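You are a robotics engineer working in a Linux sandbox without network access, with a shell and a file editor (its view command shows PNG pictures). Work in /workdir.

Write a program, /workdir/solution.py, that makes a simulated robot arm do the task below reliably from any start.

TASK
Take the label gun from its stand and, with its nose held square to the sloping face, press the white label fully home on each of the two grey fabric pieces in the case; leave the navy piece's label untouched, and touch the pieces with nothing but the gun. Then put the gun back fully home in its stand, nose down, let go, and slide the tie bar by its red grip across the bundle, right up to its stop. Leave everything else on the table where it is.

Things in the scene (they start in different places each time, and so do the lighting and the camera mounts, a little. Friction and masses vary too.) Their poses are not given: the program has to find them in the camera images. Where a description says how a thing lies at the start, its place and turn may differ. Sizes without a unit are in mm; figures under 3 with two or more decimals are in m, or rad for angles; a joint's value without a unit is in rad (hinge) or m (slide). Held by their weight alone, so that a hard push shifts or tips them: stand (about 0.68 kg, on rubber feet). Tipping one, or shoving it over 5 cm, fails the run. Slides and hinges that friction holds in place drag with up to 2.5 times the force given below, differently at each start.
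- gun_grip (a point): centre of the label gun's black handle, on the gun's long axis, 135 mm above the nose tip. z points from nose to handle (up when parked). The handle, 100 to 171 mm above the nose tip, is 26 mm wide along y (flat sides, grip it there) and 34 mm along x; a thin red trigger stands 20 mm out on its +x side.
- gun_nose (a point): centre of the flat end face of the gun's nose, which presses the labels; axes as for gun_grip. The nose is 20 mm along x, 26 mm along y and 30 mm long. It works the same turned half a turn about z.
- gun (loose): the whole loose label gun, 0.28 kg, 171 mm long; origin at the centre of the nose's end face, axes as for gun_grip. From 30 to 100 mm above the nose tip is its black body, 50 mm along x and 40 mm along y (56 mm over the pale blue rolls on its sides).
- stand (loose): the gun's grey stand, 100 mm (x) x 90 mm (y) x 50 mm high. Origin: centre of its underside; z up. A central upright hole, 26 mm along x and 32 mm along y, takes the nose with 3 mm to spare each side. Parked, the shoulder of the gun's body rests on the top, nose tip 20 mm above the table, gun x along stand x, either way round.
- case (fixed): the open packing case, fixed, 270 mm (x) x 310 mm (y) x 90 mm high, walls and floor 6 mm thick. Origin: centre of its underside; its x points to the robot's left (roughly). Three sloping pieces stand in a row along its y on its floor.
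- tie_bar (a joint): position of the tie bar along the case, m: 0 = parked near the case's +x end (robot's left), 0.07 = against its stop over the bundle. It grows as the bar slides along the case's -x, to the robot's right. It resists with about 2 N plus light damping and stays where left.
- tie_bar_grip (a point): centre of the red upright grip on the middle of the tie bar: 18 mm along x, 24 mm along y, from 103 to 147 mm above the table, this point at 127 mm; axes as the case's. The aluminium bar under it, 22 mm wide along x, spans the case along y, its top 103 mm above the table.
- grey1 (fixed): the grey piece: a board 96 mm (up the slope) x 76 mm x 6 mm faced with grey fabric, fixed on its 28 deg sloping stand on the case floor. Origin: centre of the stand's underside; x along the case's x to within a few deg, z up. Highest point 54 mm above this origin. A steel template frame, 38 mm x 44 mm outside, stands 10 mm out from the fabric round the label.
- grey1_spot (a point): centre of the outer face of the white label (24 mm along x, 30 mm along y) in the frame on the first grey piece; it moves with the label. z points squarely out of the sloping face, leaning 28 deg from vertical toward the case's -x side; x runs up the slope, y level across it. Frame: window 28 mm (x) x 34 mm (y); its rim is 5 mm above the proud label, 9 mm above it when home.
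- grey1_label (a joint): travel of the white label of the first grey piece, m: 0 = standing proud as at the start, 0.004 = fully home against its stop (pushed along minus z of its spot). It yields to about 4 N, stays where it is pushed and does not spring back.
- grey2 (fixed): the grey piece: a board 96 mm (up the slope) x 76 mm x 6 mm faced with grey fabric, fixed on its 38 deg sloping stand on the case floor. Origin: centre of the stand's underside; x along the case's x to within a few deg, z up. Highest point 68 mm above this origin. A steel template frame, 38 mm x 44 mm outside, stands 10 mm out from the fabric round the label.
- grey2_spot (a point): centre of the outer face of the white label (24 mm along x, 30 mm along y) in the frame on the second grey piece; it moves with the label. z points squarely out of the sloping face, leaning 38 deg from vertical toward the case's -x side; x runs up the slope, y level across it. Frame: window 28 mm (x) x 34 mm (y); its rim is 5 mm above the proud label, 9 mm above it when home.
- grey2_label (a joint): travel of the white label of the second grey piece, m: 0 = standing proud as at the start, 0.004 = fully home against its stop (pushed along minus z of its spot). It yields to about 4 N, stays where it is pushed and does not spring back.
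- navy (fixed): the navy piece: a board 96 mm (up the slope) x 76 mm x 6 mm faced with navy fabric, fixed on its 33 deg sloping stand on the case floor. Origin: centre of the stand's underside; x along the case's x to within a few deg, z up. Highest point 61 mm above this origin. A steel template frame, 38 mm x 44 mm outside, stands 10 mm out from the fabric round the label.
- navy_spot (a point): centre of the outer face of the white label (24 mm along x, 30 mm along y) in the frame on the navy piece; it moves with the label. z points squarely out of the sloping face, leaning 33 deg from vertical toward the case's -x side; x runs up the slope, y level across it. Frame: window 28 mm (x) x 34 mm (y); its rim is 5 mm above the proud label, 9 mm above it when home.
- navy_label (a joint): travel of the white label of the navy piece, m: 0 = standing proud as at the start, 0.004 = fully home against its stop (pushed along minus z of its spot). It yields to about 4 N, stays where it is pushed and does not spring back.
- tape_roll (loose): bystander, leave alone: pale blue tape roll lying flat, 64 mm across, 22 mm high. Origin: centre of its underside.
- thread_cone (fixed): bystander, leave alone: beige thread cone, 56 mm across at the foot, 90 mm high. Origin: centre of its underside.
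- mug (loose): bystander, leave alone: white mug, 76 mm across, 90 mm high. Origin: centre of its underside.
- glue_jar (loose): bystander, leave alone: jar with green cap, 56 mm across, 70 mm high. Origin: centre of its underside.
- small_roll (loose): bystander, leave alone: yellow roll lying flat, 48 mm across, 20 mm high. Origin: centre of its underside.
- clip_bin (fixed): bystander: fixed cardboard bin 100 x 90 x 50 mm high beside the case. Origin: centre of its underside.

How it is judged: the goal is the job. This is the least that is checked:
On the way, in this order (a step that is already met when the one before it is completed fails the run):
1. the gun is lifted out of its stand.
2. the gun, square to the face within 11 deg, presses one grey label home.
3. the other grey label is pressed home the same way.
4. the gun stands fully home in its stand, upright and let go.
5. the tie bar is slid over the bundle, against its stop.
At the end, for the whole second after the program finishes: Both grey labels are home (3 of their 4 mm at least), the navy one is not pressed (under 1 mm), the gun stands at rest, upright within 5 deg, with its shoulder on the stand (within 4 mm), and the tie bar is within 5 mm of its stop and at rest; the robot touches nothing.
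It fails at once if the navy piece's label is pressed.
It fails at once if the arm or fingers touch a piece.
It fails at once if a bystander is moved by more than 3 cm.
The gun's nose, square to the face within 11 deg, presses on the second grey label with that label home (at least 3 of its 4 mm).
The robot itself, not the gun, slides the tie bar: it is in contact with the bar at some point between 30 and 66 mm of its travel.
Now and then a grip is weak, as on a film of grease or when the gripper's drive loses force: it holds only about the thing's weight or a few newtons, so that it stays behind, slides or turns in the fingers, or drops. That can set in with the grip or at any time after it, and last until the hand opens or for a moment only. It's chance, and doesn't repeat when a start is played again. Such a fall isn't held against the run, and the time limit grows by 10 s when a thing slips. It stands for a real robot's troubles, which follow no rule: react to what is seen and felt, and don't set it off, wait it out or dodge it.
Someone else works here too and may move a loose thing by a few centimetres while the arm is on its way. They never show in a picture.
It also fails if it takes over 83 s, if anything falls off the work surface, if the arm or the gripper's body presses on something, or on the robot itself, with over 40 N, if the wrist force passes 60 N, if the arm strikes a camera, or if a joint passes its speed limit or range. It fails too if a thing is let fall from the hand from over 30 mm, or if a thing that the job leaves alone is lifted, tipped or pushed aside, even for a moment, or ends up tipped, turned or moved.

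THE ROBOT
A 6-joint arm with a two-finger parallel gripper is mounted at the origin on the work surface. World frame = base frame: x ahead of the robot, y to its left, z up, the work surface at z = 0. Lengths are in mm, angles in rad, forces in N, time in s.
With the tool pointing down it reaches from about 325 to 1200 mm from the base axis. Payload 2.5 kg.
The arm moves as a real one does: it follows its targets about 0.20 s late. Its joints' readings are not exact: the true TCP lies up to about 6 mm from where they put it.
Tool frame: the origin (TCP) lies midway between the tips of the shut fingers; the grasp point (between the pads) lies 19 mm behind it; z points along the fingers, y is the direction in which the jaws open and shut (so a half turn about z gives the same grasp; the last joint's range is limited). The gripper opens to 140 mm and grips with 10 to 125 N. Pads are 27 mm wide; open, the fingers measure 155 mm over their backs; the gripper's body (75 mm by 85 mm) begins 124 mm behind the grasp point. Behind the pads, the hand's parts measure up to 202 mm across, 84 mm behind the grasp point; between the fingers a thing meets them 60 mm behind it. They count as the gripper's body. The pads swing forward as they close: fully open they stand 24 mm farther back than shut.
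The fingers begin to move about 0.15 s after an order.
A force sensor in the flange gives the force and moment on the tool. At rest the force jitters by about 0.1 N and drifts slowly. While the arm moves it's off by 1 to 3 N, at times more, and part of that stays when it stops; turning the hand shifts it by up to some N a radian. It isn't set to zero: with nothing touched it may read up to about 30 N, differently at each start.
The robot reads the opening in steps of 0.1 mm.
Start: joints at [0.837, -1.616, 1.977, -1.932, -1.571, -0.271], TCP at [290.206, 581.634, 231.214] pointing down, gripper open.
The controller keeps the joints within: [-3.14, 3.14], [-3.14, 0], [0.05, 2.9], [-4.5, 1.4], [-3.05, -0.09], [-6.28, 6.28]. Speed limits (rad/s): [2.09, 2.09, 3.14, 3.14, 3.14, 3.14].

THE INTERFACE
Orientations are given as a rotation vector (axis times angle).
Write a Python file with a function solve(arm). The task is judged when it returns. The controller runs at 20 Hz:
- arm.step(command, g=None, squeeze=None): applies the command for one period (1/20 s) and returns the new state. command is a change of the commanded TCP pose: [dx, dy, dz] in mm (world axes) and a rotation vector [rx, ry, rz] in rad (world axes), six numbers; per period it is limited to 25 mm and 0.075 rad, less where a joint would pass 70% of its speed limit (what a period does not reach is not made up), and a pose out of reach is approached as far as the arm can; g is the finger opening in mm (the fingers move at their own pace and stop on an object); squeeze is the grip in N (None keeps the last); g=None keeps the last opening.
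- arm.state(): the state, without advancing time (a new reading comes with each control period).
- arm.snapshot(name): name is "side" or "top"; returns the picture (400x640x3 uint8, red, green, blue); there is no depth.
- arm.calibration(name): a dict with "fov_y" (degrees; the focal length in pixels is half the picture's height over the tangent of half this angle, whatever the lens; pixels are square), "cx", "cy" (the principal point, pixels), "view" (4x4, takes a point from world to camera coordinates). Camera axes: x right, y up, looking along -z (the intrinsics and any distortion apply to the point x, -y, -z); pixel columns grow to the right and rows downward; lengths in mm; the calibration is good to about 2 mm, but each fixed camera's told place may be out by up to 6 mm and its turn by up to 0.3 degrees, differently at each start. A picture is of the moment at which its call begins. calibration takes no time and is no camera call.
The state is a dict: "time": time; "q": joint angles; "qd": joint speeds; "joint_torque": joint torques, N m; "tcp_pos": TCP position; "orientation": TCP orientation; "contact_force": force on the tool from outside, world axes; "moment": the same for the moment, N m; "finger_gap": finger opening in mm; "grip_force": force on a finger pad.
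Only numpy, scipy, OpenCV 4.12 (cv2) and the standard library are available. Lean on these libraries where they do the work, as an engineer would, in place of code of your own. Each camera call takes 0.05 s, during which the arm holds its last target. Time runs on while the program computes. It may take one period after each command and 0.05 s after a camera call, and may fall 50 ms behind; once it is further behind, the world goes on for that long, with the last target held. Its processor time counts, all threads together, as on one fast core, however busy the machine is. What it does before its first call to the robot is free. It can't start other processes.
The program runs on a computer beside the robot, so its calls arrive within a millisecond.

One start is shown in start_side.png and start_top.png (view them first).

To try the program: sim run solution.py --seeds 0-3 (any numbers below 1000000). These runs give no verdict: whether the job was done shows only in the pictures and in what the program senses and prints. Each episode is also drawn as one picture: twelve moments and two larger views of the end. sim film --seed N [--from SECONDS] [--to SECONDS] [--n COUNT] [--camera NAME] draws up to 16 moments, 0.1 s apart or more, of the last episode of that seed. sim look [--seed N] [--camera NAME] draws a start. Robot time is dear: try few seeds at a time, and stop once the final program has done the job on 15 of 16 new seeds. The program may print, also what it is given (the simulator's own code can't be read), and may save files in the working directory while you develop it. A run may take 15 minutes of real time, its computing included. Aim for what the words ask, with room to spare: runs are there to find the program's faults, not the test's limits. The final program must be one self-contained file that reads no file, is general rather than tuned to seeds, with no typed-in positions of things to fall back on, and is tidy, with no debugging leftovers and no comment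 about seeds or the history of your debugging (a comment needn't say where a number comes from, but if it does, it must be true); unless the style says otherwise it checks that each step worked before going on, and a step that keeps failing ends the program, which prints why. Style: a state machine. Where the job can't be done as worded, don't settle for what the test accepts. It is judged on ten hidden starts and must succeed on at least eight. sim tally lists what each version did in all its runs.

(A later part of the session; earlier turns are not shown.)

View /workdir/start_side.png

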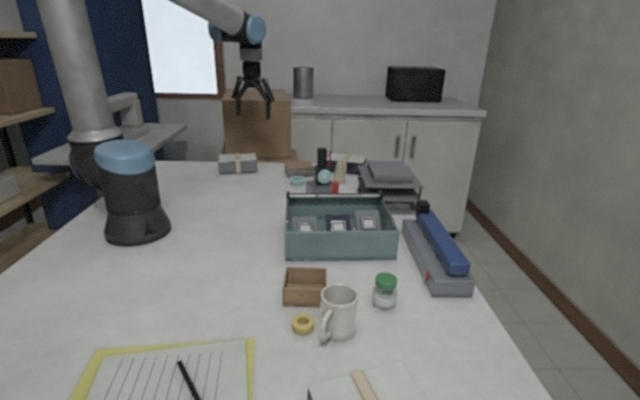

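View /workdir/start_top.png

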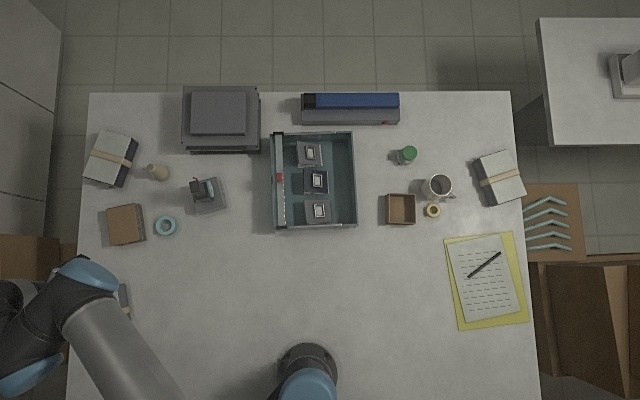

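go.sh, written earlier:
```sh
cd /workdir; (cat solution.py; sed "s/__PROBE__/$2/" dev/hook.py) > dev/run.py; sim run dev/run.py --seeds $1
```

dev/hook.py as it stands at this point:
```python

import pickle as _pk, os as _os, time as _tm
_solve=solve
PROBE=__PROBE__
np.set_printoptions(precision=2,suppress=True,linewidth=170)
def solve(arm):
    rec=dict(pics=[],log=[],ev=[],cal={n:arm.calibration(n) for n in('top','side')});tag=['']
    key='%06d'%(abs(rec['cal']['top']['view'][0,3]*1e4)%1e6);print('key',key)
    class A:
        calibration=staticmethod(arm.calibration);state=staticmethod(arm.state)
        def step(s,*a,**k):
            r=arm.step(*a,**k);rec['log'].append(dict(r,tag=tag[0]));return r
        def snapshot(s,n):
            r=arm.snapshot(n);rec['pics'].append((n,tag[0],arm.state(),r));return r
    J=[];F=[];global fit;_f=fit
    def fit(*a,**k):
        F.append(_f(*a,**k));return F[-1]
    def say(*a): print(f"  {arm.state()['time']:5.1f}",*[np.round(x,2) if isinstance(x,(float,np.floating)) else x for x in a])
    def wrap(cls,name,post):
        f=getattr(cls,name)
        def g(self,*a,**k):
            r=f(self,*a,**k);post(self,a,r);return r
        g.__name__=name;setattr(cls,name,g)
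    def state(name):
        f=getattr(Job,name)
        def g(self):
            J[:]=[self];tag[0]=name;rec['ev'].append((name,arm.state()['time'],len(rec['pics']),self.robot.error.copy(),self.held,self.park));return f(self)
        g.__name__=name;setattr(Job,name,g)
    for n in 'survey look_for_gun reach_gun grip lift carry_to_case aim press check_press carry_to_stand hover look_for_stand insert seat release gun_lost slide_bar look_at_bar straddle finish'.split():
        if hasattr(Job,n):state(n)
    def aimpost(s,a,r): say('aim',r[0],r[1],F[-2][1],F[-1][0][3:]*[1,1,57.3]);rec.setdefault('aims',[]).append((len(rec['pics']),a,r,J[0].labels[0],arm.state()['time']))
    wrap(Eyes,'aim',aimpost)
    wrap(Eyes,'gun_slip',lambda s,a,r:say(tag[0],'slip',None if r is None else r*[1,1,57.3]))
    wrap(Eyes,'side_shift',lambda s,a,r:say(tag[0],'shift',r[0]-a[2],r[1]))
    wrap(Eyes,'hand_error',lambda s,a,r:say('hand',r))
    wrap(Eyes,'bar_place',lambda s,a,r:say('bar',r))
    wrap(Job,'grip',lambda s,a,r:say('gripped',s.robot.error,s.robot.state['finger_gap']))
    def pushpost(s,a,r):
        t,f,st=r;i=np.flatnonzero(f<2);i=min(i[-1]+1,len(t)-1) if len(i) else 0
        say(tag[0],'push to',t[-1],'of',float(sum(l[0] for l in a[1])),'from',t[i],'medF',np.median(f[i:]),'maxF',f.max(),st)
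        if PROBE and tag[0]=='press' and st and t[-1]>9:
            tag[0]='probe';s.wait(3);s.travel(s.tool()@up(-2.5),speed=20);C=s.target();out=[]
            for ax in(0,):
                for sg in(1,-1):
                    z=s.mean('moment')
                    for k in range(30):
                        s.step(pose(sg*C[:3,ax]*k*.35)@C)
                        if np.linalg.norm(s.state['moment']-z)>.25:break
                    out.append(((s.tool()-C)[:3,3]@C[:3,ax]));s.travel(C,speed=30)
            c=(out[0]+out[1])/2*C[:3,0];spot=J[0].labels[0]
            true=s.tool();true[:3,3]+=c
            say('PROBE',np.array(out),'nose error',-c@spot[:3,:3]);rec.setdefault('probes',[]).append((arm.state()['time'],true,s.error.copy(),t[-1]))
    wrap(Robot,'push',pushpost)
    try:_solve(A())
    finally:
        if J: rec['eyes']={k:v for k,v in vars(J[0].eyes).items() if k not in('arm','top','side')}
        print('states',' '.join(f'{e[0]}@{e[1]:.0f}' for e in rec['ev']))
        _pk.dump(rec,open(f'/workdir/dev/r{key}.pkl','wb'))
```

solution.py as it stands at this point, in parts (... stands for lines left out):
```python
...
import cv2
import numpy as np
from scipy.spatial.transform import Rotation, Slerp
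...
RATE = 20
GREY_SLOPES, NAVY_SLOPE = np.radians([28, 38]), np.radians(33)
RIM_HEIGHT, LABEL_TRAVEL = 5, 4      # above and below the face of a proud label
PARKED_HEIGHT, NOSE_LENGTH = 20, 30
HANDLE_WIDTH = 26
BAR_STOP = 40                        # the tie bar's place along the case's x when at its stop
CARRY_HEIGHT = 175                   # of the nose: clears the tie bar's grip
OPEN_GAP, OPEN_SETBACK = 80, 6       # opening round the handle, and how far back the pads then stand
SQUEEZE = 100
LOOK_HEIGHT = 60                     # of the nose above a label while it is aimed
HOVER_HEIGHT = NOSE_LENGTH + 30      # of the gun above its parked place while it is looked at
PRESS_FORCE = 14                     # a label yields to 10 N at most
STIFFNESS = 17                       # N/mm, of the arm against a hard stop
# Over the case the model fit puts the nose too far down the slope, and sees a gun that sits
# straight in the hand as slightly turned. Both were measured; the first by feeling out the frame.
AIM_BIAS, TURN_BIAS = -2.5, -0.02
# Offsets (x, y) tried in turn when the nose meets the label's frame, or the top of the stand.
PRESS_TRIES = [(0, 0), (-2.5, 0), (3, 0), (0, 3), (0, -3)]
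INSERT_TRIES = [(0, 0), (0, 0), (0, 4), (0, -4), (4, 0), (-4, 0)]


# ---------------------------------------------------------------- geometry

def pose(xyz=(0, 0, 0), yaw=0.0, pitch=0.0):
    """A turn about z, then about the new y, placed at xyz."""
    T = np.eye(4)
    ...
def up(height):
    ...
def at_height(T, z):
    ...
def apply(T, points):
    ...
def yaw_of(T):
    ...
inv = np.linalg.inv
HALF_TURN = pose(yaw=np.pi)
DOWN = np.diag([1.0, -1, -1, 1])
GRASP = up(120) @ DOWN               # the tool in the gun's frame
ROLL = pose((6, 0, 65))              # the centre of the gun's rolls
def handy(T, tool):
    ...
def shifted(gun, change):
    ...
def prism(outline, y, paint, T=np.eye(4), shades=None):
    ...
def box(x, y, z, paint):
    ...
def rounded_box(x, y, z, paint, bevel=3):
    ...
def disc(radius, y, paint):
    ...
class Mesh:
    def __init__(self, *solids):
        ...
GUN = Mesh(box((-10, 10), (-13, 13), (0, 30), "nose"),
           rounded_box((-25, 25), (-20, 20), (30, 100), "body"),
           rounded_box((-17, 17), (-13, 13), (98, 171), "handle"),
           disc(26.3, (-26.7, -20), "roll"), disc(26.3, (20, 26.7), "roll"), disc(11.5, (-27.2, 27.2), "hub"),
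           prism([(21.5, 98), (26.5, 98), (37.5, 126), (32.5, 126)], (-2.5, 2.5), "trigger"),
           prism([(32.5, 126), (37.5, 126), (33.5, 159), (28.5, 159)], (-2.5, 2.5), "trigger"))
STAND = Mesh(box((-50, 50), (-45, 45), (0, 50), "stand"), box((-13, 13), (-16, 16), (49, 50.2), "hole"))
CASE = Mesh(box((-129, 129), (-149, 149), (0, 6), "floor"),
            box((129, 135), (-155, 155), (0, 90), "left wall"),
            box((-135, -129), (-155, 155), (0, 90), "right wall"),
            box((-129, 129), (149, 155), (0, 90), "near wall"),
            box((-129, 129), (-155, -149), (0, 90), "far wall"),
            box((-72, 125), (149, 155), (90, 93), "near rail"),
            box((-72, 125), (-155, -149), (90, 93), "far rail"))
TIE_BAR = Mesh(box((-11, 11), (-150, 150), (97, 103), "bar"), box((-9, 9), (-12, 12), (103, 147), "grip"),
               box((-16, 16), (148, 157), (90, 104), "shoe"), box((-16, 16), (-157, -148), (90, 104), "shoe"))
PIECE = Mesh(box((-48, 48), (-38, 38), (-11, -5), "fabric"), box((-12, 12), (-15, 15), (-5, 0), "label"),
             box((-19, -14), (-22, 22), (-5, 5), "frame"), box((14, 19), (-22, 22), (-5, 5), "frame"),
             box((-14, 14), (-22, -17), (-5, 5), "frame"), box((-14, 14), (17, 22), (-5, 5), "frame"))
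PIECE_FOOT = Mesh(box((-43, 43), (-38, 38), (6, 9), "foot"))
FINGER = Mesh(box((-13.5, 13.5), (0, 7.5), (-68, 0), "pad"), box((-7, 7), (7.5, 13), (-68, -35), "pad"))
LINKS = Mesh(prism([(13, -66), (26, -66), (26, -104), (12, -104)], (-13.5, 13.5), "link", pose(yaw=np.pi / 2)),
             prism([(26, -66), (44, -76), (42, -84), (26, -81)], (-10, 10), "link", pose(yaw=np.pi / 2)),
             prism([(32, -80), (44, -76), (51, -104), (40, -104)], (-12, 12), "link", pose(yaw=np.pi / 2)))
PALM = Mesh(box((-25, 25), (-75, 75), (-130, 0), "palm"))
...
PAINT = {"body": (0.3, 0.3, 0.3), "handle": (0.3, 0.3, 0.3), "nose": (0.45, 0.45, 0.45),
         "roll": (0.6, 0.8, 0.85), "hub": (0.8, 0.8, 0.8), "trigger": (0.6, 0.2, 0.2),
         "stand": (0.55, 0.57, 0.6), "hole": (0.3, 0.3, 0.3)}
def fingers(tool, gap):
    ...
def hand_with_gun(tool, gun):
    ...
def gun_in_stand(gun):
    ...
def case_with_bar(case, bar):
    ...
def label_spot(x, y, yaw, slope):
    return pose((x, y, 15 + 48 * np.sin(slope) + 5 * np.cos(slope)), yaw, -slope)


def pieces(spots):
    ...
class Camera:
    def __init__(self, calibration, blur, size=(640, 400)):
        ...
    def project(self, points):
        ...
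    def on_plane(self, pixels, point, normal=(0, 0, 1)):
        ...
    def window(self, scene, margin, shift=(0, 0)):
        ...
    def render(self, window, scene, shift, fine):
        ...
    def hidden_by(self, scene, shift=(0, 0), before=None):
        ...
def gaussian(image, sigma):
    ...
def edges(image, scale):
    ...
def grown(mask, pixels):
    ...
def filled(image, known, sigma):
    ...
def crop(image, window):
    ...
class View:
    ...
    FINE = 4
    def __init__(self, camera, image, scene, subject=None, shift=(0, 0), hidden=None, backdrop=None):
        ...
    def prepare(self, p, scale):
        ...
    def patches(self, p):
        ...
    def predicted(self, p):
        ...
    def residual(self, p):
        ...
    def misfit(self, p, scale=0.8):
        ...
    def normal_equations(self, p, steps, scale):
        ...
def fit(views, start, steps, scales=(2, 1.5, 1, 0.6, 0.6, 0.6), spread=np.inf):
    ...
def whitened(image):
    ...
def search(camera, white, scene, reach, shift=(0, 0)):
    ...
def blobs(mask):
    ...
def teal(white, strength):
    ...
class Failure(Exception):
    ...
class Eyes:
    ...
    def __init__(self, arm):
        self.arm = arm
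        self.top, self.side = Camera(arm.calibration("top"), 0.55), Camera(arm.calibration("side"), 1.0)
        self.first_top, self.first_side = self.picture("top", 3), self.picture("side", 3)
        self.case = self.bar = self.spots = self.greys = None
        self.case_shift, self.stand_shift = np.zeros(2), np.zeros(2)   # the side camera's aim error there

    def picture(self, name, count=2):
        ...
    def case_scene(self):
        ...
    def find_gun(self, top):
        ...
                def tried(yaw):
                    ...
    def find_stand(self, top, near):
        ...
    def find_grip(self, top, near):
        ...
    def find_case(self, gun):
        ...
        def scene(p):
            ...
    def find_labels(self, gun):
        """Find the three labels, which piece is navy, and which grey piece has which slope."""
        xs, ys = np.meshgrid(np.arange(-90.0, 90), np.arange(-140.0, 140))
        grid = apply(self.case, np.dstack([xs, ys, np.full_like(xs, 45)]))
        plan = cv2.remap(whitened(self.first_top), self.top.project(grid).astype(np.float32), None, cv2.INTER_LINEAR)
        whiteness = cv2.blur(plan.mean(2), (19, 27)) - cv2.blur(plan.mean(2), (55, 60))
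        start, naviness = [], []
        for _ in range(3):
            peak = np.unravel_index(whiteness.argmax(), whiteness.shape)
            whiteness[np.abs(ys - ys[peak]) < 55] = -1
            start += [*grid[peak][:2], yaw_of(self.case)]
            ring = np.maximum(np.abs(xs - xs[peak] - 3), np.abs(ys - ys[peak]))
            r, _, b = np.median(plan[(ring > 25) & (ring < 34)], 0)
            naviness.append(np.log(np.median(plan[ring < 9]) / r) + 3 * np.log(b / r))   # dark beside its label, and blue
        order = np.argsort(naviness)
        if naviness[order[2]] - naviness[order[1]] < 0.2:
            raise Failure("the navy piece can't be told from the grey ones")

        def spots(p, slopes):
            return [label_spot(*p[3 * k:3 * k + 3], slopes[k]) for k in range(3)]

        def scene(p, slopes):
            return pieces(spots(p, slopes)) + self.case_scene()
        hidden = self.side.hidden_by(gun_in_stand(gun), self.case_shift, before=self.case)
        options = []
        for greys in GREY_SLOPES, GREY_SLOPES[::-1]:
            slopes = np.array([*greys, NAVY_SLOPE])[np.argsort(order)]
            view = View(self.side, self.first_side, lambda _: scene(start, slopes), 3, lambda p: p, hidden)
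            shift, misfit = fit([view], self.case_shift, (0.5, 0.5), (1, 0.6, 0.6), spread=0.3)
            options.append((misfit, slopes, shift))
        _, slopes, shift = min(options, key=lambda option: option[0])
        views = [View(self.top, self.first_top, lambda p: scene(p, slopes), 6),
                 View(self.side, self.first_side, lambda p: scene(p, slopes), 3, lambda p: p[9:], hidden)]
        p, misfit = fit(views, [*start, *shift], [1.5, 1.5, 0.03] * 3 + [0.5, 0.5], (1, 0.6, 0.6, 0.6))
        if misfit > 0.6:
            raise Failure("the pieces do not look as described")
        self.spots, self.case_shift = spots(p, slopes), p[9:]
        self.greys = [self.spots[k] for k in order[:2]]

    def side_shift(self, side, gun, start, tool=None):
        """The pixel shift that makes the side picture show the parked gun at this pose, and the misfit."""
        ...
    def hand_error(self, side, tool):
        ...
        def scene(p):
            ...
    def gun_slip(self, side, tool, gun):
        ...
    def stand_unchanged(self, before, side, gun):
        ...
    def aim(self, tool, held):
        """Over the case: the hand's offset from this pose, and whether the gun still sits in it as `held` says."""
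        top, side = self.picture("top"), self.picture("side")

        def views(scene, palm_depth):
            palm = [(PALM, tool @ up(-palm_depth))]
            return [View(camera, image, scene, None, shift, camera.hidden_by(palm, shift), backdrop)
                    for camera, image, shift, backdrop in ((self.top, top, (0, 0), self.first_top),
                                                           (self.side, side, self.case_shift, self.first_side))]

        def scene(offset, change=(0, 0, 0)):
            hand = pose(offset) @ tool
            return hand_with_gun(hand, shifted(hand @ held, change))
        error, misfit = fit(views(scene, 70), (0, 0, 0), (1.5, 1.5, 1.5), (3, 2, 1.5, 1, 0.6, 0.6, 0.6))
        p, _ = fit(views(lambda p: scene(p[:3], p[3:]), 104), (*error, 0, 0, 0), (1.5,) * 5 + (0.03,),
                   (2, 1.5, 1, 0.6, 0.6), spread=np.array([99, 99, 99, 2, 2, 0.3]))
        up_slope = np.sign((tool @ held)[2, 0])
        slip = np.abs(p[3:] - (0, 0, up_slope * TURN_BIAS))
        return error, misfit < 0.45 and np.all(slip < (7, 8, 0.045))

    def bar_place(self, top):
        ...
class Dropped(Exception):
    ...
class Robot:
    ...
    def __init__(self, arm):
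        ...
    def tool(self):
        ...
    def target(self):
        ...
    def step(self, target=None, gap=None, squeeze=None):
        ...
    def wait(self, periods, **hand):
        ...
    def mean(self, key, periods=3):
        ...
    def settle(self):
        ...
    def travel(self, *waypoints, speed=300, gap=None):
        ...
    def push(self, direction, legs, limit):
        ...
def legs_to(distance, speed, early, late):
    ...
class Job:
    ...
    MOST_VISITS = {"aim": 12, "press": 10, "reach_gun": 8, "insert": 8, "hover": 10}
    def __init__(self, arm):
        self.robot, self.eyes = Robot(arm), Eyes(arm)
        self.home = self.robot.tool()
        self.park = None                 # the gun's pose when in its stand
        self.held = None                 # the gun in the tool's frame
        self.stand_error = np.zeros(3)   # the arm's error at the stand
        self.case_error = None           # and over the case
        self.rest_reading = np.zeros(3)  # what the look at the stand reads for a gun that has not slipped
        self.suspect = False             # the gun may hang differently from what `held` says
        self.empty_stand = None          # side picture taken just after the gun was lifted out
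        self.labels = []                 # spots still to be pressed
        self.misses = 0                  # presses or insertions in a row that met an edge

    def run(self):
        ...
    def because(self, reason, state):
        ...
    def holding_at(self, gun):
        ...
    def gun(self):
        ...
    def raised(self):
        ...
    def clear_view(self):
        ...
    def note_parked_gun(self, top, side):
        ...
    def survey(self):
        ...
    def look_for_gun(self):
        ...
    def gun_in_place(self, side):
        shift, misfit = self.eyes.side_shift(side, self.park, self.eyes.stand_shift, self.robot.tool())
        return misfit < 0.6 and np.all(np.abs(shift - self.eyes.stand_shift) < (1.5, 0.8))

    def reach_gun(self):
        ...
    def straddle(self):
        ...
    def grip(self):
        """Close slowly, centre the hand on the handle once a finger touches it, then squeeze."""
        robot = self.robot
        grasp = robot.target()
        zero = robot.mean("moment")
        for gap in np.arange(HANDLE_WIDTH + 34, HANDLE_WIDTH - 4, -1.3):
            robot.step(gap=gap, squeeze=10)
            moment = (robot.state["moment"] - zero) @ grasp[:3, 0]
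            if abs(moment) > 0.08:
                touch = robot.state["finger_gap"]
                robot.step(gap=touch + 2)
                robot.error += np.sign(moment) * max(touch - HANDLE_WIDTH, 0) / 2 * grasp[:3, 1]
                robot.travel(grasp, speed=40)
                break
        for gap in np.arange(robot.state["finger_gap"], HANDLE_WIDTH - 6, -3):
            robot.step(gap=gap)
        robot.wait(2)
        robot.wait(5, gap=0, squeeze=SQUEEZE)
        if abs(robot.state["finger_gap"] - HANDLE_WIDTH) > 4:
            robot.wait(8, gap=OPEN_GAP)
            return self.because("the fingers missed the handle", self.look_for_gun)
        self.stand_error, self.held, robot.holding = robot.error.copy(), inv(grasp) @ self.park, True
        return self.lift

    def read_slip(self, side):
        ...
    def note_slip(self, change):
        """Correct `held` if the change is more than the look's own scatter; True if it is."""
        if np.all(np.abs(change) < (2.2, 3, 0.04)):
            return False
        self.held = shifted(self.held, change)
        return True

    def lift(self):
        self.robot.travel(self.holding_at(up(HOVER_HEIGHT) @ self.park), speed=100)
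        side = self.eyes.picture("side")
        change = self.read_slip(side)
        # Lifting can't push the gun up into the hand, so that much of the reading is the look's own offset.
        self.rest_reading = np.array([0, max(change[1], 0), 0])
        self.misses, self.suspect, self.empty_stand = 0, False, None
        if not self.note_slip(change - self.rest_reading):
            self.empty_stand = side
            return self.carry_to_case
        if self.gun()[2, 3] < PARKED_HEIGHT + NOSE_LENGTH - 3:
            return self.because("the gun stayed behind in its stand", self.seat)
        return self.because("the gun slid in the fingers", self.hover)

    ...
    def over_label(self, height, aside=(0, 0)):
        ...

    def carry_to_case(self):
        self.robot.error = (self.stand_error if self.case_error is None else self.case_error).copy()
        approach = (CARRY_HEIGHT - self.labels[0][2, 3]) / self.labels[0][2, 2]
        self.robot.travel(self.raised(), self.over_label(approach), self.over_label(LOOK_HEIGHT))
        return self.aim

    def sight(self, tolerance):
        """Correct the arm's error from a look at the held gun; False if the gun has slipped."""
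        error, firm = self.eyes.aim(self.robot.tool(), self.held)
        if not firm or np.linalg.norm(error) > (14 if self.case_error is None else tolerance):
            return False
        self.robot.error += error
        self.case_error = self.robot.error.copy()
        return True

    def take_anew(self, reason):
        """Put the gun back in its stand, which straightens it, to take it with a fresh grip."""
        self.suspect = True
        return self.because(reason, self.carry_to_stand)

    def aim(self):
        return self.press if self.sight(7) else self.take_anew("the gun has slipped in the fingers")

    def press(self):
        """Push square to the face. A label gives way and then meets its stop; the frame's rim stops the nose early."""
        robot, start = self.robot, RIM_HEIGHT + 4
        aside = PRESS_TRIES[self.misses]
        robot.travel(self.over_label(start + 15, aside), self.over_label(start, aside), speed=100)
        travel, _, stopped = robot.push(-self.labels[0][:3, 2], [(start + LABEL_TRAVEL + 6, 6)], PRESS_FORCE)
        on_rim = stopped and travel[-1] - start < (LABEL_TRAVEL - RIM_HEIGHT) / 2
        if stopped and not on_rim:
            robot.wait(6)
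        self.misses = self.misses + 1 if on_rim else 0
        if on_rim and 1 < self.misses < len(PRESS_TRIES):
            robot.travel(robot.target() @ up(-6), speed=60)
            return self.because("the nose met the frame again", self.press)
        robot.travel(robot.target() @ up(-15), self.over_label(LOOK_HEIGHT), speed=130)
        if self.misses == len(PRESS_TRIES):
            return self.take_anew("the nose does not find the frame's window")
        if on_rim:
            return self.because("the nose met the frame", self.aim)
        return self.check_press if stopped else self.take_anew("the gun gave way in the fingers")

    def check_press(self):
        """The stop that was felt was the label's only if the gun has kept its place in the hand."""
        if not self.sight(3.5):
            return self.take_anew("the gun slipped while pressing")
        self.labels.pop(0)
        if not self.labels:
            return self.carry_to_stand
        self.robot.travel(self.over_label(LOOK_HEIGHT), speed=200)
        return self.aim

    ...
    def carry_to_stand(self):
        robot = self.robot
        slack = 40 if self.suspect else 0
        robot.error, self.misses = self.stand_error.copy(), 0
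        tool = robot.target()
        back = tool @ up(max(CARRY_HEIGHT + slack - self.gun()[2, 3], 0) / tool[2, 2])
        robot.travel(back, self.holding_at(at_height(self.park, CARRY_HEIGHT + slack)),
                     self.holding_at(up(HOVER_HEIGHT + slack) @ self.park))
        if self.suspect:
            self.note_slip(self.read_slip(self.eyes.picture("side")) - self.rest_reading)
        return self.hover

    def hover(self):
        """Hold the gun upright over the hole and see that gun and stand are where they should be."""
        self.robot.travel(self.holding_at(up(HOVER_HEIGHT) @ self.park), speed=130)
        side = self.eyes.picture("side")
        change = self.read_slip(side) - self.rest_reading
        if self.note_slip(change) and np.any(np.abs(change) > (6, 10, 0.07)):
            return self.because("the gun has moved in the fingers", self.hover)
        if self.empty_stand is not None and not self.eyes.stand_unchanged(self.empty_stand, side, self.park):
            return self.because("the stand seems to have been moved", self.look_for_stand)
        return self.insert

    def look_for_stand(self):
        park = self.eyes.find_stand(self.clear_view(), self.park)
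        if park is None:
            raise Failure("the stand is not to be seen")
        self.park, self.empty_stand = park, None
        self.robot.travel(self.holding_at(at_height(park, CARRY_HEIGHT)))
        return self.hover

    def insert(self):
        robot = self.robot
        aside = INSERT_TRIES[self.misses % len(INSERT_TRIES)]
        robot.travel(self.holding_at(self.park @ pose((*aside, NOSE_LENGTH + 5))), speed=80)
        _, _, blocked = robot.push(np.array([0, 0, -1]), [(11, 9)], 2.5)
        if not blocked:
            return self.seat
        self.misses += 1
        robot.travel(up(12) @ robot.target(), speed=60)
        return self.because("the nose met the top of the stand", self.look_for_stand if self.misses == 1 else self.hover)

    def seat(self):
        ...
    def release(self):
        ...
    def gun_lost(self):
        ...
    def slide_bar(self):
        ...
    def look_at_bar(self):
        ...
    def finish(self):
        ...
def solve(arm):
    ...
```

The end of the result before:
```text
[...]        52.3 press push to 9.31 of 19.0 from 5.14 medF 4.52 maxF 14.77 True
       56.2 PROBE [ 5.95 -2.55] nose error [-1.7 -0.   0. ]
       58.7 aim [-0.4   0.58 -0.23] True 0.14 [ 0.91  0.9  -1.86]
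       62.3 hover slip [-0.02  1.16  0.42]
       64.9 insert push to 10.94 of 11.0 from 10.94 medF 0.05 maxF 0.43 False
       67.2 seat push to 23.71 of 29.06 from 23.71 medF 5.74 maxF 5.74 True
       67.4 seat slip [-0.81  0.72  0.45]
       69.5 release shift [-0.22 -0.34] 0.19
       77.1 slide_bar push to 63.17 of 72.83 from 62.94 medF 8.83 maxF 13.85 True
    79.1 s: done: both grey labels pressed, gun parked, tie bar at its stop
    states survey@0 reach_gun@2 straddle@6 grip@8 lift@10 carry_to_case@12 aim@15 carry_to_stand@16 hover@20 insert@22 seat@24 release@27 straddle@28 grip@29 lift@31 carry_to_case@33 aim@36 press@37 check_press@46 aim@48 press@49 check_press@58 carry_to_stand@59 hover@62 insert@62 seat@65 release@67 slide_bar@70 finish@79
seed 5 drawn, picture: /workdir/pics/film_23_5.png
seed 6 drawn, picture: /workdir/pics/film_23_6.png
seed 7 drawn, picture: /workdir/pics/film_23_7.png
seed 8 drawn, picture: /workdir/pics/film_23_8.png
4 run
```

```bash
cd /workdir; python3 - <<'E'
s=open('solution.py').read()
def rep(a,b):
    global s
    assert s.count(a)==1,(s.count(a),a);s=s.replace(a,b)
def between(a,b,new):
    global s
    i=s.index(a);j=s.index(b,i);s=s[:i]+new+s[j:]
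rep("= -2.5, -0.02","= -2.0, -0.02")
rep("15 + 48 * np.sin(slope)","14 + 48 * np.sin(slope)")
rep("INSERT_TRIES = [(0, 0), (0, 0), (0, 4), (0, -4), (4, 0), (-4, 0)]","INSERT_TRIES = [(0, 0), (4, 0), (-4, 0), (0, 4), (0, -4), (8, 0), (-8, 0)]")
rep("self.case = self.bar = self.spots = self.greys = None","self.case = self.bar = self.spots = self.greys = self.side_backdrop = None")
rep('''        self.greys = [self.spots[k] for k in order[:2]]
''','''        self.greys = [self.spots[k] for k in order[:2]]
        parked = self.side.hidden_by([(GUN, gun)], self.stand_shift).astype(np.uint8)
        self.side_backdrop = np.float32(cv2.inpaint(np.uint8(self.first_side), parked, 3, cv2.INPAINT_TELEA))
''')
rep("(self.side, side, self.case_shift, self.first_side))]","(self.side, side, self.case_shift, self.side_backdrop))]")
rep('''the hand's offset from this pose, and whether the gun still sits in it as `held` says."""''','''the hand's offset from this pose, and a slip score (over 1: the gun is not as `held` says)."""''')
rep("return error, misfit < 0.45 and np.all(slip < (7, 8, 0.045))","return error, max(misfit / 0.45, *slip / (9, 9, 0.05))")
rep("< (1.5, 0.8))","< (2.5, 0.9))")
rep('''        self.rest_reading = np.zeros(3) ''','''        self.height_error = 0.0          # its upward part, as last felt
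        self.slip_limit = 1.0            # raised if the look over the case gives a false alarm
        self.rest_reading = np.zeros(3) ''')
rep('''        self.stand_error, self.held, robot.holding = robot.error.copy(), inv(grasp) @ self.park, True
''','''        self.stand_error, self.height_error = robot.error.copy(), robot.error[2]
        self.held, robot.holding = inv(grasp) @ self.park, True
''')
rep("if np.all(np.abs(change) < (2.2, 3, 0.04)):","if np.all(np.abs(change) < (1.2, 2, 0.02)):")
between("        # Lifting can't push","        if self.gun()[2, 3] < PARKED",'''        self.misses, self.suspect = 0, False
        # Lifting can't push the gun up into the hand, so an upward reading is the look's own offset.
        if abs(change[0]) < 4 and change[1] > -4 and abs(change[2]) < 0.08:
            self.rest_reading, self.empty_stand = change, side
            return self.carry_to_case
        self.empty_stand = None
        self.note_slip(change - self.rest_reading)
''')
between("    def sight(self","    def take_anew",'''    def set_height_error(self, height):
        """Change the upward part of the arm's error along the top camera's line of sight, which can't judge it."""
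        ray = self.eyes.top.position - self.gun()[:3, 3]
        self.robot.error += (height - self.robot.error[2]) * ray / ray[2]
        self.case_error = self.robot.error.copy()

    def sight(self, tolerance):
        """Correct the arm's error from a look at the held gun; False if the gun has slipped."""
        error, slip = self.eyes.aim(self.robot.tool(), self.held)
        jump = np.linalg.norm(error[:2]) / (14 if self.case_error is None else tolerance)
        if max(slip, jump, abs(error[2]) / 7) > self.slip_limit:
            return False
        self.robot.error += error
        self.set_height_error(0.75 * self.height_error + 0.25 * self.robot.error[2])
        return True

''')
between("    def press(self):","        if stopped and not on_rim:",'''    def press(self):
        """Push square to the face. A label gives way before its stop; the frame's rim is hard at once, and higher."""
        robot, spot, start = self.robot, self.labels[0], RIM_HEIGHT + 5
        aside = PRESS_TRIES[self.misses]
        robot.travel(self.over_label(start + 15, aside), self.over_label(start, aside), speed=100)
        travel, force, stopped = robot.push(-spot[:3, 2], [(start + LABEL_TRAVEL + 6, 6)], PRESS_FORCE)
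        depth, give = travel[-1] - start, travel[-1] - travel[force < 2].max(initial=0)
        on_rim = stopped and give < LABEL_TRAVEL - 1.5 and depth < (LABEL_TRAVEL - RIM_HEIGHT) / 2
        surplus = depth - (-RIM_HEIGHT if on_rim else LABEL_TRAVEL)
        if stopped and abs(surplus) < 4:
            self.height_error = robot.error[2] + surplus / spot[2, 2]
            self.set_height_error(self.height_error)
''')
rep("self.sight(3.5)","self.sight(4)")
rep('''        if self.suspect:
            self.note_slip(self.read_slip(self.eyes.picture("side")) - self.rest_reading)
        return self.hover
''','''        if self.suspect:
            change = self.read_slip(self.eyes.picture("side")) - self.rest_reading
            if np.all(np.abs(change) < (2, 3, 0.035)):
                self.slip_limit *= 1.4
            self.note_slip(change)
        return self.hover
''')
rep('''        robot.travel(up(12) @ robot.target(), speed=60)
        return self.because("the nose met the top of the stand", self.look_for_stand if self.misses == 1 else self.hover)
''','''        robot.travel(up(6) @ robot.target(), speed=60)
        return self.because("the nose met the top of the stand", self.hover)
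''')
rep('''        if self.empty_stand is not None and not self.eyes.stand_unchanged(self.empty_stand, side, self.park):
            return self.because("the stand seems to have been moved", self.look_for_stand)
''','''        if self.empty_stand is None:
            self.empty_stand = side
        elif not self.eyes.stand_unchanged(self.empty_stand, side, self.park):
            return self.because("the stand seems to have been moved", self.look_for_stand)
''')
rep("self.park, self.empty_stand = park, None","self.park, self.empty_stand, self.misses = park, None, 0")
open('solution.py','w').write(s)
h=open('dev/hook.py').read()
h=h.replace("    wrap(Eyes,'hand_error'","""    _cc=np.corrcoef
    def cc(*a):
        r=_cc(*a);say('standcorr',r[0,1],len(a[0]));return r
    np.corrcoef=cc
    wrap(Eyes,'hand_error'""")
open('dev/hook.py','w').write(h)
E
bash dev/go.sh 9-16 0 | grep -v drawn
```

```text
seed 9: ran (52.93 s, 5.28 s of it while the program computed)
  peaks (forces smoothed over 0.04 s; joint_speed as a share of its limit): {'wrist_N': 22.07, 'joint_speed': 0.36}
  printed:
    key 004221
        1.5 survey shift [-0.02  0.86] 0.18
        6.3 reach_gun shift [-0.09 -0.09] 0.21
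        6.3 hand [ 3.13  0.   -0.63]
        8.1 straddle shift [ 0.11 -0.11] 0.16
       10.6 gripped [ 1.51  7.08 -0.63] 24.51
       12.2 lift slip [-0.1   0.49  0.07]
       16.3 aim [ 2.5  -4.58 -0.23] 0.47 0.21 [0.16 1.69 0.02]
       20.4 press push to 13.59 of 20.0 from 9.35 medF 5.55 maxF 14.64 True
       22.9 aim [-0.42  0.08  1.73] 0.53 0.24 [-0.24  1.58 -0.01]
       25.2 aim [ 0.65  0.27 -1.91] 0.5 0.21 [-3.45 -1.85  0.28]
       29.3 press push to 14.06 of 20.0 from 9.89 medF 4.41 maxF 14.54 True
       31.8 aim [ 0.89 -0.5  -4.51] 0.55 0.25 [-4.03 -2.92  0.05]
       35.0 hover slip [ 0.09  0.37 -0.07]
       35.0 standcorr 1.0 7248
       37.6 insert push to 10.86 of 11.0 from 10.86 medF -0.29 maxF 0.47 False
       39.9 seat push to 23.67 of 29.14 from 23.67 medF 6.46 maxF 6.46 True
       40.2 seat slip [-0.07  0.78 -1.22]
       42.3 release shift [-0.17 -0.17] 0.22
       49.6 slide_bar push to 63.71 of 72.8 from 0.26 medF 2.97 maxF 12.58 True
    51.6 s: done: both grey labels pressed, gun parked, tie bar at its stop
    states survey@0 reach_gun@2 straddle@6 grip@8 lift@11 carry_to_case@12 aim@15 press@16 check_press@22 aim@24 press@25 check_press@31 carry_to_stand@32 hover@35 insert@35 seat@38 release@40 slide_bar@42 finish@52
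seed 10: ran (70.48 s, 6.43 s of it while the program computed)
  peaks (forces smoothed over 0.04 s; joint_speed as a share of its limit): {'wrist_N': 19.0, 'joint_speed': 0.5}
  printed:
    key 398434
        1.5 survey shift [-1.23 -0.12] 0.23
        4.3 reach_gun shift [ 0.02 -0.16] 0.21
        4.3 hand [-1.73  0.   -3.67]
        6.0 straddle shift [ 0.32 -0.16] 0.25
        8.5 gripped [-1.36 -2.02 -3.67] 24.26
       10.1 lift slip [ 0.55  0.87 -0.23]
       14.3 aim [ 0.03  5.91 -7.97] 1.15 0.31 [ -2.48 -10.39  -1.72]
    13.5 s: the gun has slipped in the fingers
       18.3 carry_to_stand slip [ 0.19 -3.37 -0.17]
       19.5 hover slip [ 0.7   1.94 -0.17]
       19.5 standcorr 1.0 1425
       22.1 insert push to 10.97 of 11.0 from 10.97 medF -0.27 maxF 0.25 False
       24.5 seat push to 24.23 of 29.03 from 24.23 medF 7.05 maxF 7.05 True
       24.7 seat slip [ 0.32  1.19 -0.73]
       25.9 straddle shift [-0.01 -0.2 ] 0.25
       28.1 gripped [-1.36 -2.02 -3.67] 24.26
       29.7 lift slip [ 0.08  1.51 -0.64]
       33.8 aim [-2.16  4.34 -2.93] 0.8 0.26 [-3.46 -7.16 -1.8 ]
       38.1 press push to 14.9 of 20.0 from 10.64 medF 7.92 maxF 16.98 True
       40.5 aim [ 0.74  0.36 -2.05] 0.8 0.27 [-3.26 -7.2  -2.11]
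       42.8 aim [0.23 0.58 1.93] 0.52 0.23 [-0.66 -2.08 -0.69]
       46.9 press push to 14.16 of 20.0 from 9.99 medF 6.12 maxF 14.96 True
       49.4 aim [-0.3  -0.05  1.61] 0.53 0.24 [-0.37 -3.02 -0.49]
       53.0 hover slip [-0.12  1.61 -0.42]
       53.0 standcorr 1.0 1425
       55.6 insert push to 10.94 of 11.0 from 10.94 medF 0.03 maxF 0.38 False
       57.9 seat push to 23.69 of 29.06 from 23.69 medF 6.44 maxF 6.44 True
       58.1 seat slip [-0.73  0.61 -0.37]
       60.2 release shift [-0.19 -0.07] 0.2
       67.1 slide_bar push to 62.93 of 73.36 from 62.71 medF 9.49 maxF 14.08 True
    69.1 s: done: both grey labels pressed, gun parked, tie bar at its stop
    states survey@0 reach_gun@2 straddle@4 grip@6 lift@9 carry_to_case@10 aim@13 carry_to_stand@14 hover@18 insert@20 seat@22 release@25 straddle@25 grip@26 lift@28 carry_to_case@30 aim@33 press@34 check_press@40 aim@42 press@43 check_press@49 carry_to_stand@49 hover@53 insert@53 seat@56 release@58 slide_bar@60 finish@69
seed 11: ran (54.25 s, 6.2 s of it while the program computed)
  peaks (forces smoothed over 0.04 s; joint_speed as a share of its limit): {'wrist_N': 23.13, 'joint_speed': 0.39}
  printed:
    key 037876
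        1.6 survey shift [ 0.73 -0.32] 0.34
        6.6 reach_gun shift [ 0.01 -0.04] 0.34
        6.6 hand [-4.96  0.   -0.41]
        8.3 straddle shift [ 0.05 -0.17] 0.3
       10.8 gripped [-4.24  3.31 -0.41] 24.51
       12.8 lift slip [ 0.05  1.05 -0.62]
       16.9 aim [-3.61  1.51  4.6 ] 0.46 0.21 [ 2.68  0.07 -0.28]
       21.3 press push to 15.62 of 20.0 from 11.43 medF 5.59 maxF 15.06 True
       23.8 aim [-0.44  0.06  2.25] 0.54 0.24 [ 3.31 -0.58 -0.  ]
       26.4 aim [ 1.03 -0.73 -2.45] 0.47 0.21 [ 3.83 -0.77 -0.71]
       30.4 press push to 13.12 of 20.0 from 8.86 medF 9.76 maxF 16.97 True
       32.9 aim [ 0.4   0.38 -0.52] 0.49 0.22 [ 3.08 -0.25 -1.16]
       36.8 hover slip [ 0.15  0.95 -0.54]
       36.8 standcorr 1.0 7422
       39.4 insert push to 10.94 of 11.0 from 10.94 medF -0.08 maxF 0.39 False
       41.7 seat push to 23.72 of 29.06 from 23.72 medF 6.39 maxF 6.39 True
       41.9 seat slip [ 0.01  0.72 -0.44]
       44.1 release shift [ 0.07 -0.19] 0.34
       51.0 slide_bar push to 55.88 of 67.37 from 55.64 medF 9.5 maxF 14.3 True
    53.0 s: done: both grey labels pressed, gun parked, tie bar at its stop
    states survey@0 reach_gun@2 straddle@7 grip@8 lift@11 carry_to_case@13 aim@16 press@17 check_press@23 aim@26 press@26 check_press@32 carry_to_stand@33 hover@36 insert@37 seat@39 release@42 slide_bar@44 finish@53
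seed 12: ran (52.56 s, 4.81 s of it while the program computed)
  peaks (forces smoothed over 0.04 s; joint_speed as a share of its limit): {'wrist_N': 21.0, 'joint_speed': 0.66}
  printed:
    key 227628
        1.3 survey shift [ 0.27 -1.04] 0.1
        4.4 reach_gun shift [-0.18  0.12] 0.11
        4.4 hand [-4.38  0.   -4.51]
        6.1 straddle shift [-0.48  0.21] 0.09
        8.6 gripped [-4.09  1.38 -4.51] 24.26
       10.2 lift slip [-0.3  -2.05  1.12]
       14.2 aim [-0.77  4.55  4.55] 0.43 0.19 [ 1.72 -3.24 -0.89]
       18.2 press push to 13.22 of 20.0 from 9.0 medF 9.42 maxF 15.9 True
       20.7 aim [-1.1  -0.19  4.66] 0.55 0.25 [ 1.76 -1.96 -2.31]
       23.4 aim [1.   2.18 4.14] 0.41 0.19 [-0.34 -1.79 -0.4 ]
       27.5 press push to 13.49 of 20.0 from 9.3 medF 6.79 maxF 16.08 True
       29.9 aim [0.06 0.93 5.17] 0.38 0.17 [ 0.92 -0.41 -0.58]
       33.3 hover slip [ 0.1  -2.02  0.84]
       33.3 standcorr 1.0 651
       36.0 insert push to 10.89 of 11.0 from 10.89 medF -0.19 maxF 0.43 False
       38.2 seat push to 23.67 of 29.11 from 23.67 medF 6.56 maxF 6.56 True
       38.5 seat slip [-1.37 -1.36  1.54]
       40.5 release shift [-0.19  0.25] 0.12
       46.4 slide_bar push to 48.45 of 62.54 from 48.18 medF 10.08 maxF 14.65 True
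       51.3 bar 41.21
    51.1 s: done: both grey labels pressed, gun parked, tie bar at its stop
    states survey@0 reach_gun@2 straddle@4 grip@6 lift@9 carry_to_case@10 aim@13 press@14 check_press@20 aim@23 press@23 check_press@29 carry_to_stand@30 hover@33 insert@33 seat@36 release@38 slide_bar@41 look_at_bar@48 finish@51
seed 13: ran (51.18 s, 5.43 s of it while the program computed)
  peaks (forces smoothed over 0.04 s; joint_speed as a share of its limit): {'wrist_N': 19.54, 'joint_speed': 0.6}
  printed:
    key 035192
        1.4 survey shift [0.59 0.12] 0.27
        4.5 reach_gun shift [ 0.04 -0.16] 0.28
        4.5 hand [ 0.61  0.   -0.02]
        6.3 straddle shift [ 0.03 -0.34] 0.28
        8.8 gripped [ 1.19  1.97 -0.02] 24.51
       10.8 lift slip [ 1.75  4.95 -1.77]
       14.9 aim [ 0.13  3.95 -4.23] 0.63 0.28 [-1.68 -2.92 -1.18]
       19.2 press push to 15.02 of 20.0 from 10.81 medF 9.8 maxF 16.83 True
       21.6 aim [ 0.33  0.98 -2.63] 0.6 0.27 [-4.48 -1.84 -1.65]
       23.8 aim [ 0.48 -0.82  0.07] 0.37 0.17 [ 0.18  0.4  -0.86]
       28.0 press push to 14.18 of 20.0 from 9.99 medF 6.75 maxF 14.47 True
       30.4 aim [ 0.09 -0.12 -0.52] 0.41 0.18 [ 0.55 -1.29 -0.55]
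       34.4 hover slip [ 1.84  4.68 -1.6 ]
       34.4 standcorr 1.0 618
       37.1 insert push to 10.91 of 11.0 from 10.91 medF -0.18 maxF 0.29 False
       39.3 seat push to 23.75 of 29.09 from 23.75 medF 5.35 maxF 5.35 True
       39.5 seat slip [ 0.11  2.05 -0.47]
       41.6 release shift [-0.13 -0.2 ] 0.29
       47.9 slide_bar push to 55.83 of 67.59 from 55.61 medF 8.08 maxF 12.67 True
    49.9 s: done: both grey labels pressed, gun parked, tie bar at its stop
    states survey@0 reach_gun@2 straddle@5 grip@6 lift@9 carry_to_case@11 aim@14 press@15 check_press@21 aim@23 press@24 check_press@30 carry_to_stand@30 hover@34 insert@34 seat@37 release@40 slide_bar@42 finish@50
seed 14: ran (52.22 s, 5.07 s of it while the program computed)
  peaks (forces smoothed over 0.04 s; joint_speed as a share of its limit): {'wrist_N': 26.51, 'joint_speed': 0.35}
  printed:
    key 311821
        1.4 survey shift [0.66 1.05] 0.19
        6.2 reach_gun shift [-0.    0.01] 0.2
        6.2 hand [-4.84  0.    1.09]
        8.0 straddle shift [ 0.07 -0.01] 0.16
       10.5 gripped [-5.95  9.16  1.09] 24.51
       12.1 lift slip [ 0.48  0.2  -0.3 ]
       16.2 aim [ 0.85 -3.13  1.94] 0.55 0.25 [-2.24  0.71  0.34]
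       20.4 press push to 14.2 of 20.0 from 9.95 medF 4.56 maxF 16.01 True
       22.8 aim [-0.39  0.98  0.95] 0.62 0.28 [-2.55 -0.26  0.03]
       25.0 aim [ 0.2  -1.39 -0.06] 0.58 0.26 [-0.    1.63 -2.01]
       29.1 press push to 13.33 of 20.0 from 9.07 medF 6.47 maxF 16.87 True
       31.6 aim [0.02 0.66 0.92] 0.57 0.26 [ 0.07  2.47 -2.08]
       35.0 hover slip [ 0.52  0.15 -0.28]
       35.0 standcorr 1.0 6636
       37.7 insert push to 10.92 of 11.0 from 10.92 medF -0.25 maxF 0.48 False
       39.9 seat push to 23.73 of 29.08 from 23.73 medF 5.89 maxF 5.89 True
       40.2 seat slip [ 0.03  0.31 -0.96]
       42.3 release shift [ 0.   -0.17] 0.2
       49.0 slide_bar push to 50.99 of 62.42 from 50.75 medF 10.11 maxF 14.6 True
    50.9 s: done: both grey labels pressed, gun parked, tie bar at its stop
    states survey@0 reach_gun@2 straddle@6 grip@8 lift@10 carry_to_case@12 aim@15 press@16 check_press@22 aim@24 press@25 check_press@31 carry_to_stand@32 hover@35 insert@35 seat@38 release@40 slide_bar@42 finish@51
seed 15: ran (2.07 s, 0.47 s of it while the program computed)
  peaks (forces smoothed over 0.04 s; joint_speed as a share of its limit): {'wrist_N': 0.04, 'joint_speed': 0.0}
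  printed:
    key 050958
    gave up: the tie bar's red grip is not to be seen
    states survey@0
seed 16: ran (51.43 s, 4.72 s of it while the program computed)
  peaks (forces smoothed over 0.04 s; joint_speed as a share of its limit): {'wrist_N': 23.77, 'joint_speed': 0.6}
  printed:
    key 084809
        1.3 survey shift [-0.76 -1.29] 0.06
        4.0 reach_gun shift [ 0.1  -0.01] 0.06
        4.0 hand [-8.08  0.   -4.72]
        5.7 straddle shift [0.18 0.02] 0.04
        8.3 gripped [-7.21 -3.92 -4.72] 24.26
        9.9 lift slip [ 1.   -0.61 -1.58]
       14.0 aim [-0.56  2.31  4.96] 0.37 0.17 [ 0.97 -1.43 -0.82]
       18.1 press push to 13.59 of 20.0 from 9.34 medF 7.32 maxF 17.16 True
       20.6 aim [-1.13  0.36  5.62] 0.43 0.18 [ 2.09 -2.24  0.09]
       23.3 aim [ 1.07  1.75 -1.72] 0.46 0.13 [ 0.56 -4.11 -0.68]
       27.5 press push to 14.37 of 20.0 from 10.16 medF 9.64 maxF 14.93 True
       29.9 aim [ 0.33 -0.61 -0.35] 0.48 0.14 [-0.04 -4.3  -0.35]
       33.4 hover slip [ 0.94 -0.72 -1.39]
       33.4 standcorr 1.0 1188
       36.0 insert push to 10.9 of 11.0 from 10.9 medF 0.02 maxF 0.33 False
       38.3 seat push to 23.66 of 29.1 from 23.66 medF 6.13 maxF 6.13 True
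       38.5 seat slip [ 0.33 -0.55 -0.82]
       40.6 release shift [0.03 0.03] 0.06
       48.2 slide_bar push to 64.38 of 69.89 from 64.12 medF 9.68 maxF 14.26 True
    50.1 s: done: both grey labels pressed, gun parked, tie bar at its stop
    states survey@0 reach_gun@2 straddle@4 grip@6 lift@8 carry_to_case@10 aim@13 press@14 check_press@20 aim@22 press@23 check_press@29 carry_to_stand@30 hover@33 insert@33 seat@36 release@39 slide_bar@41 finish@50
8 run
```

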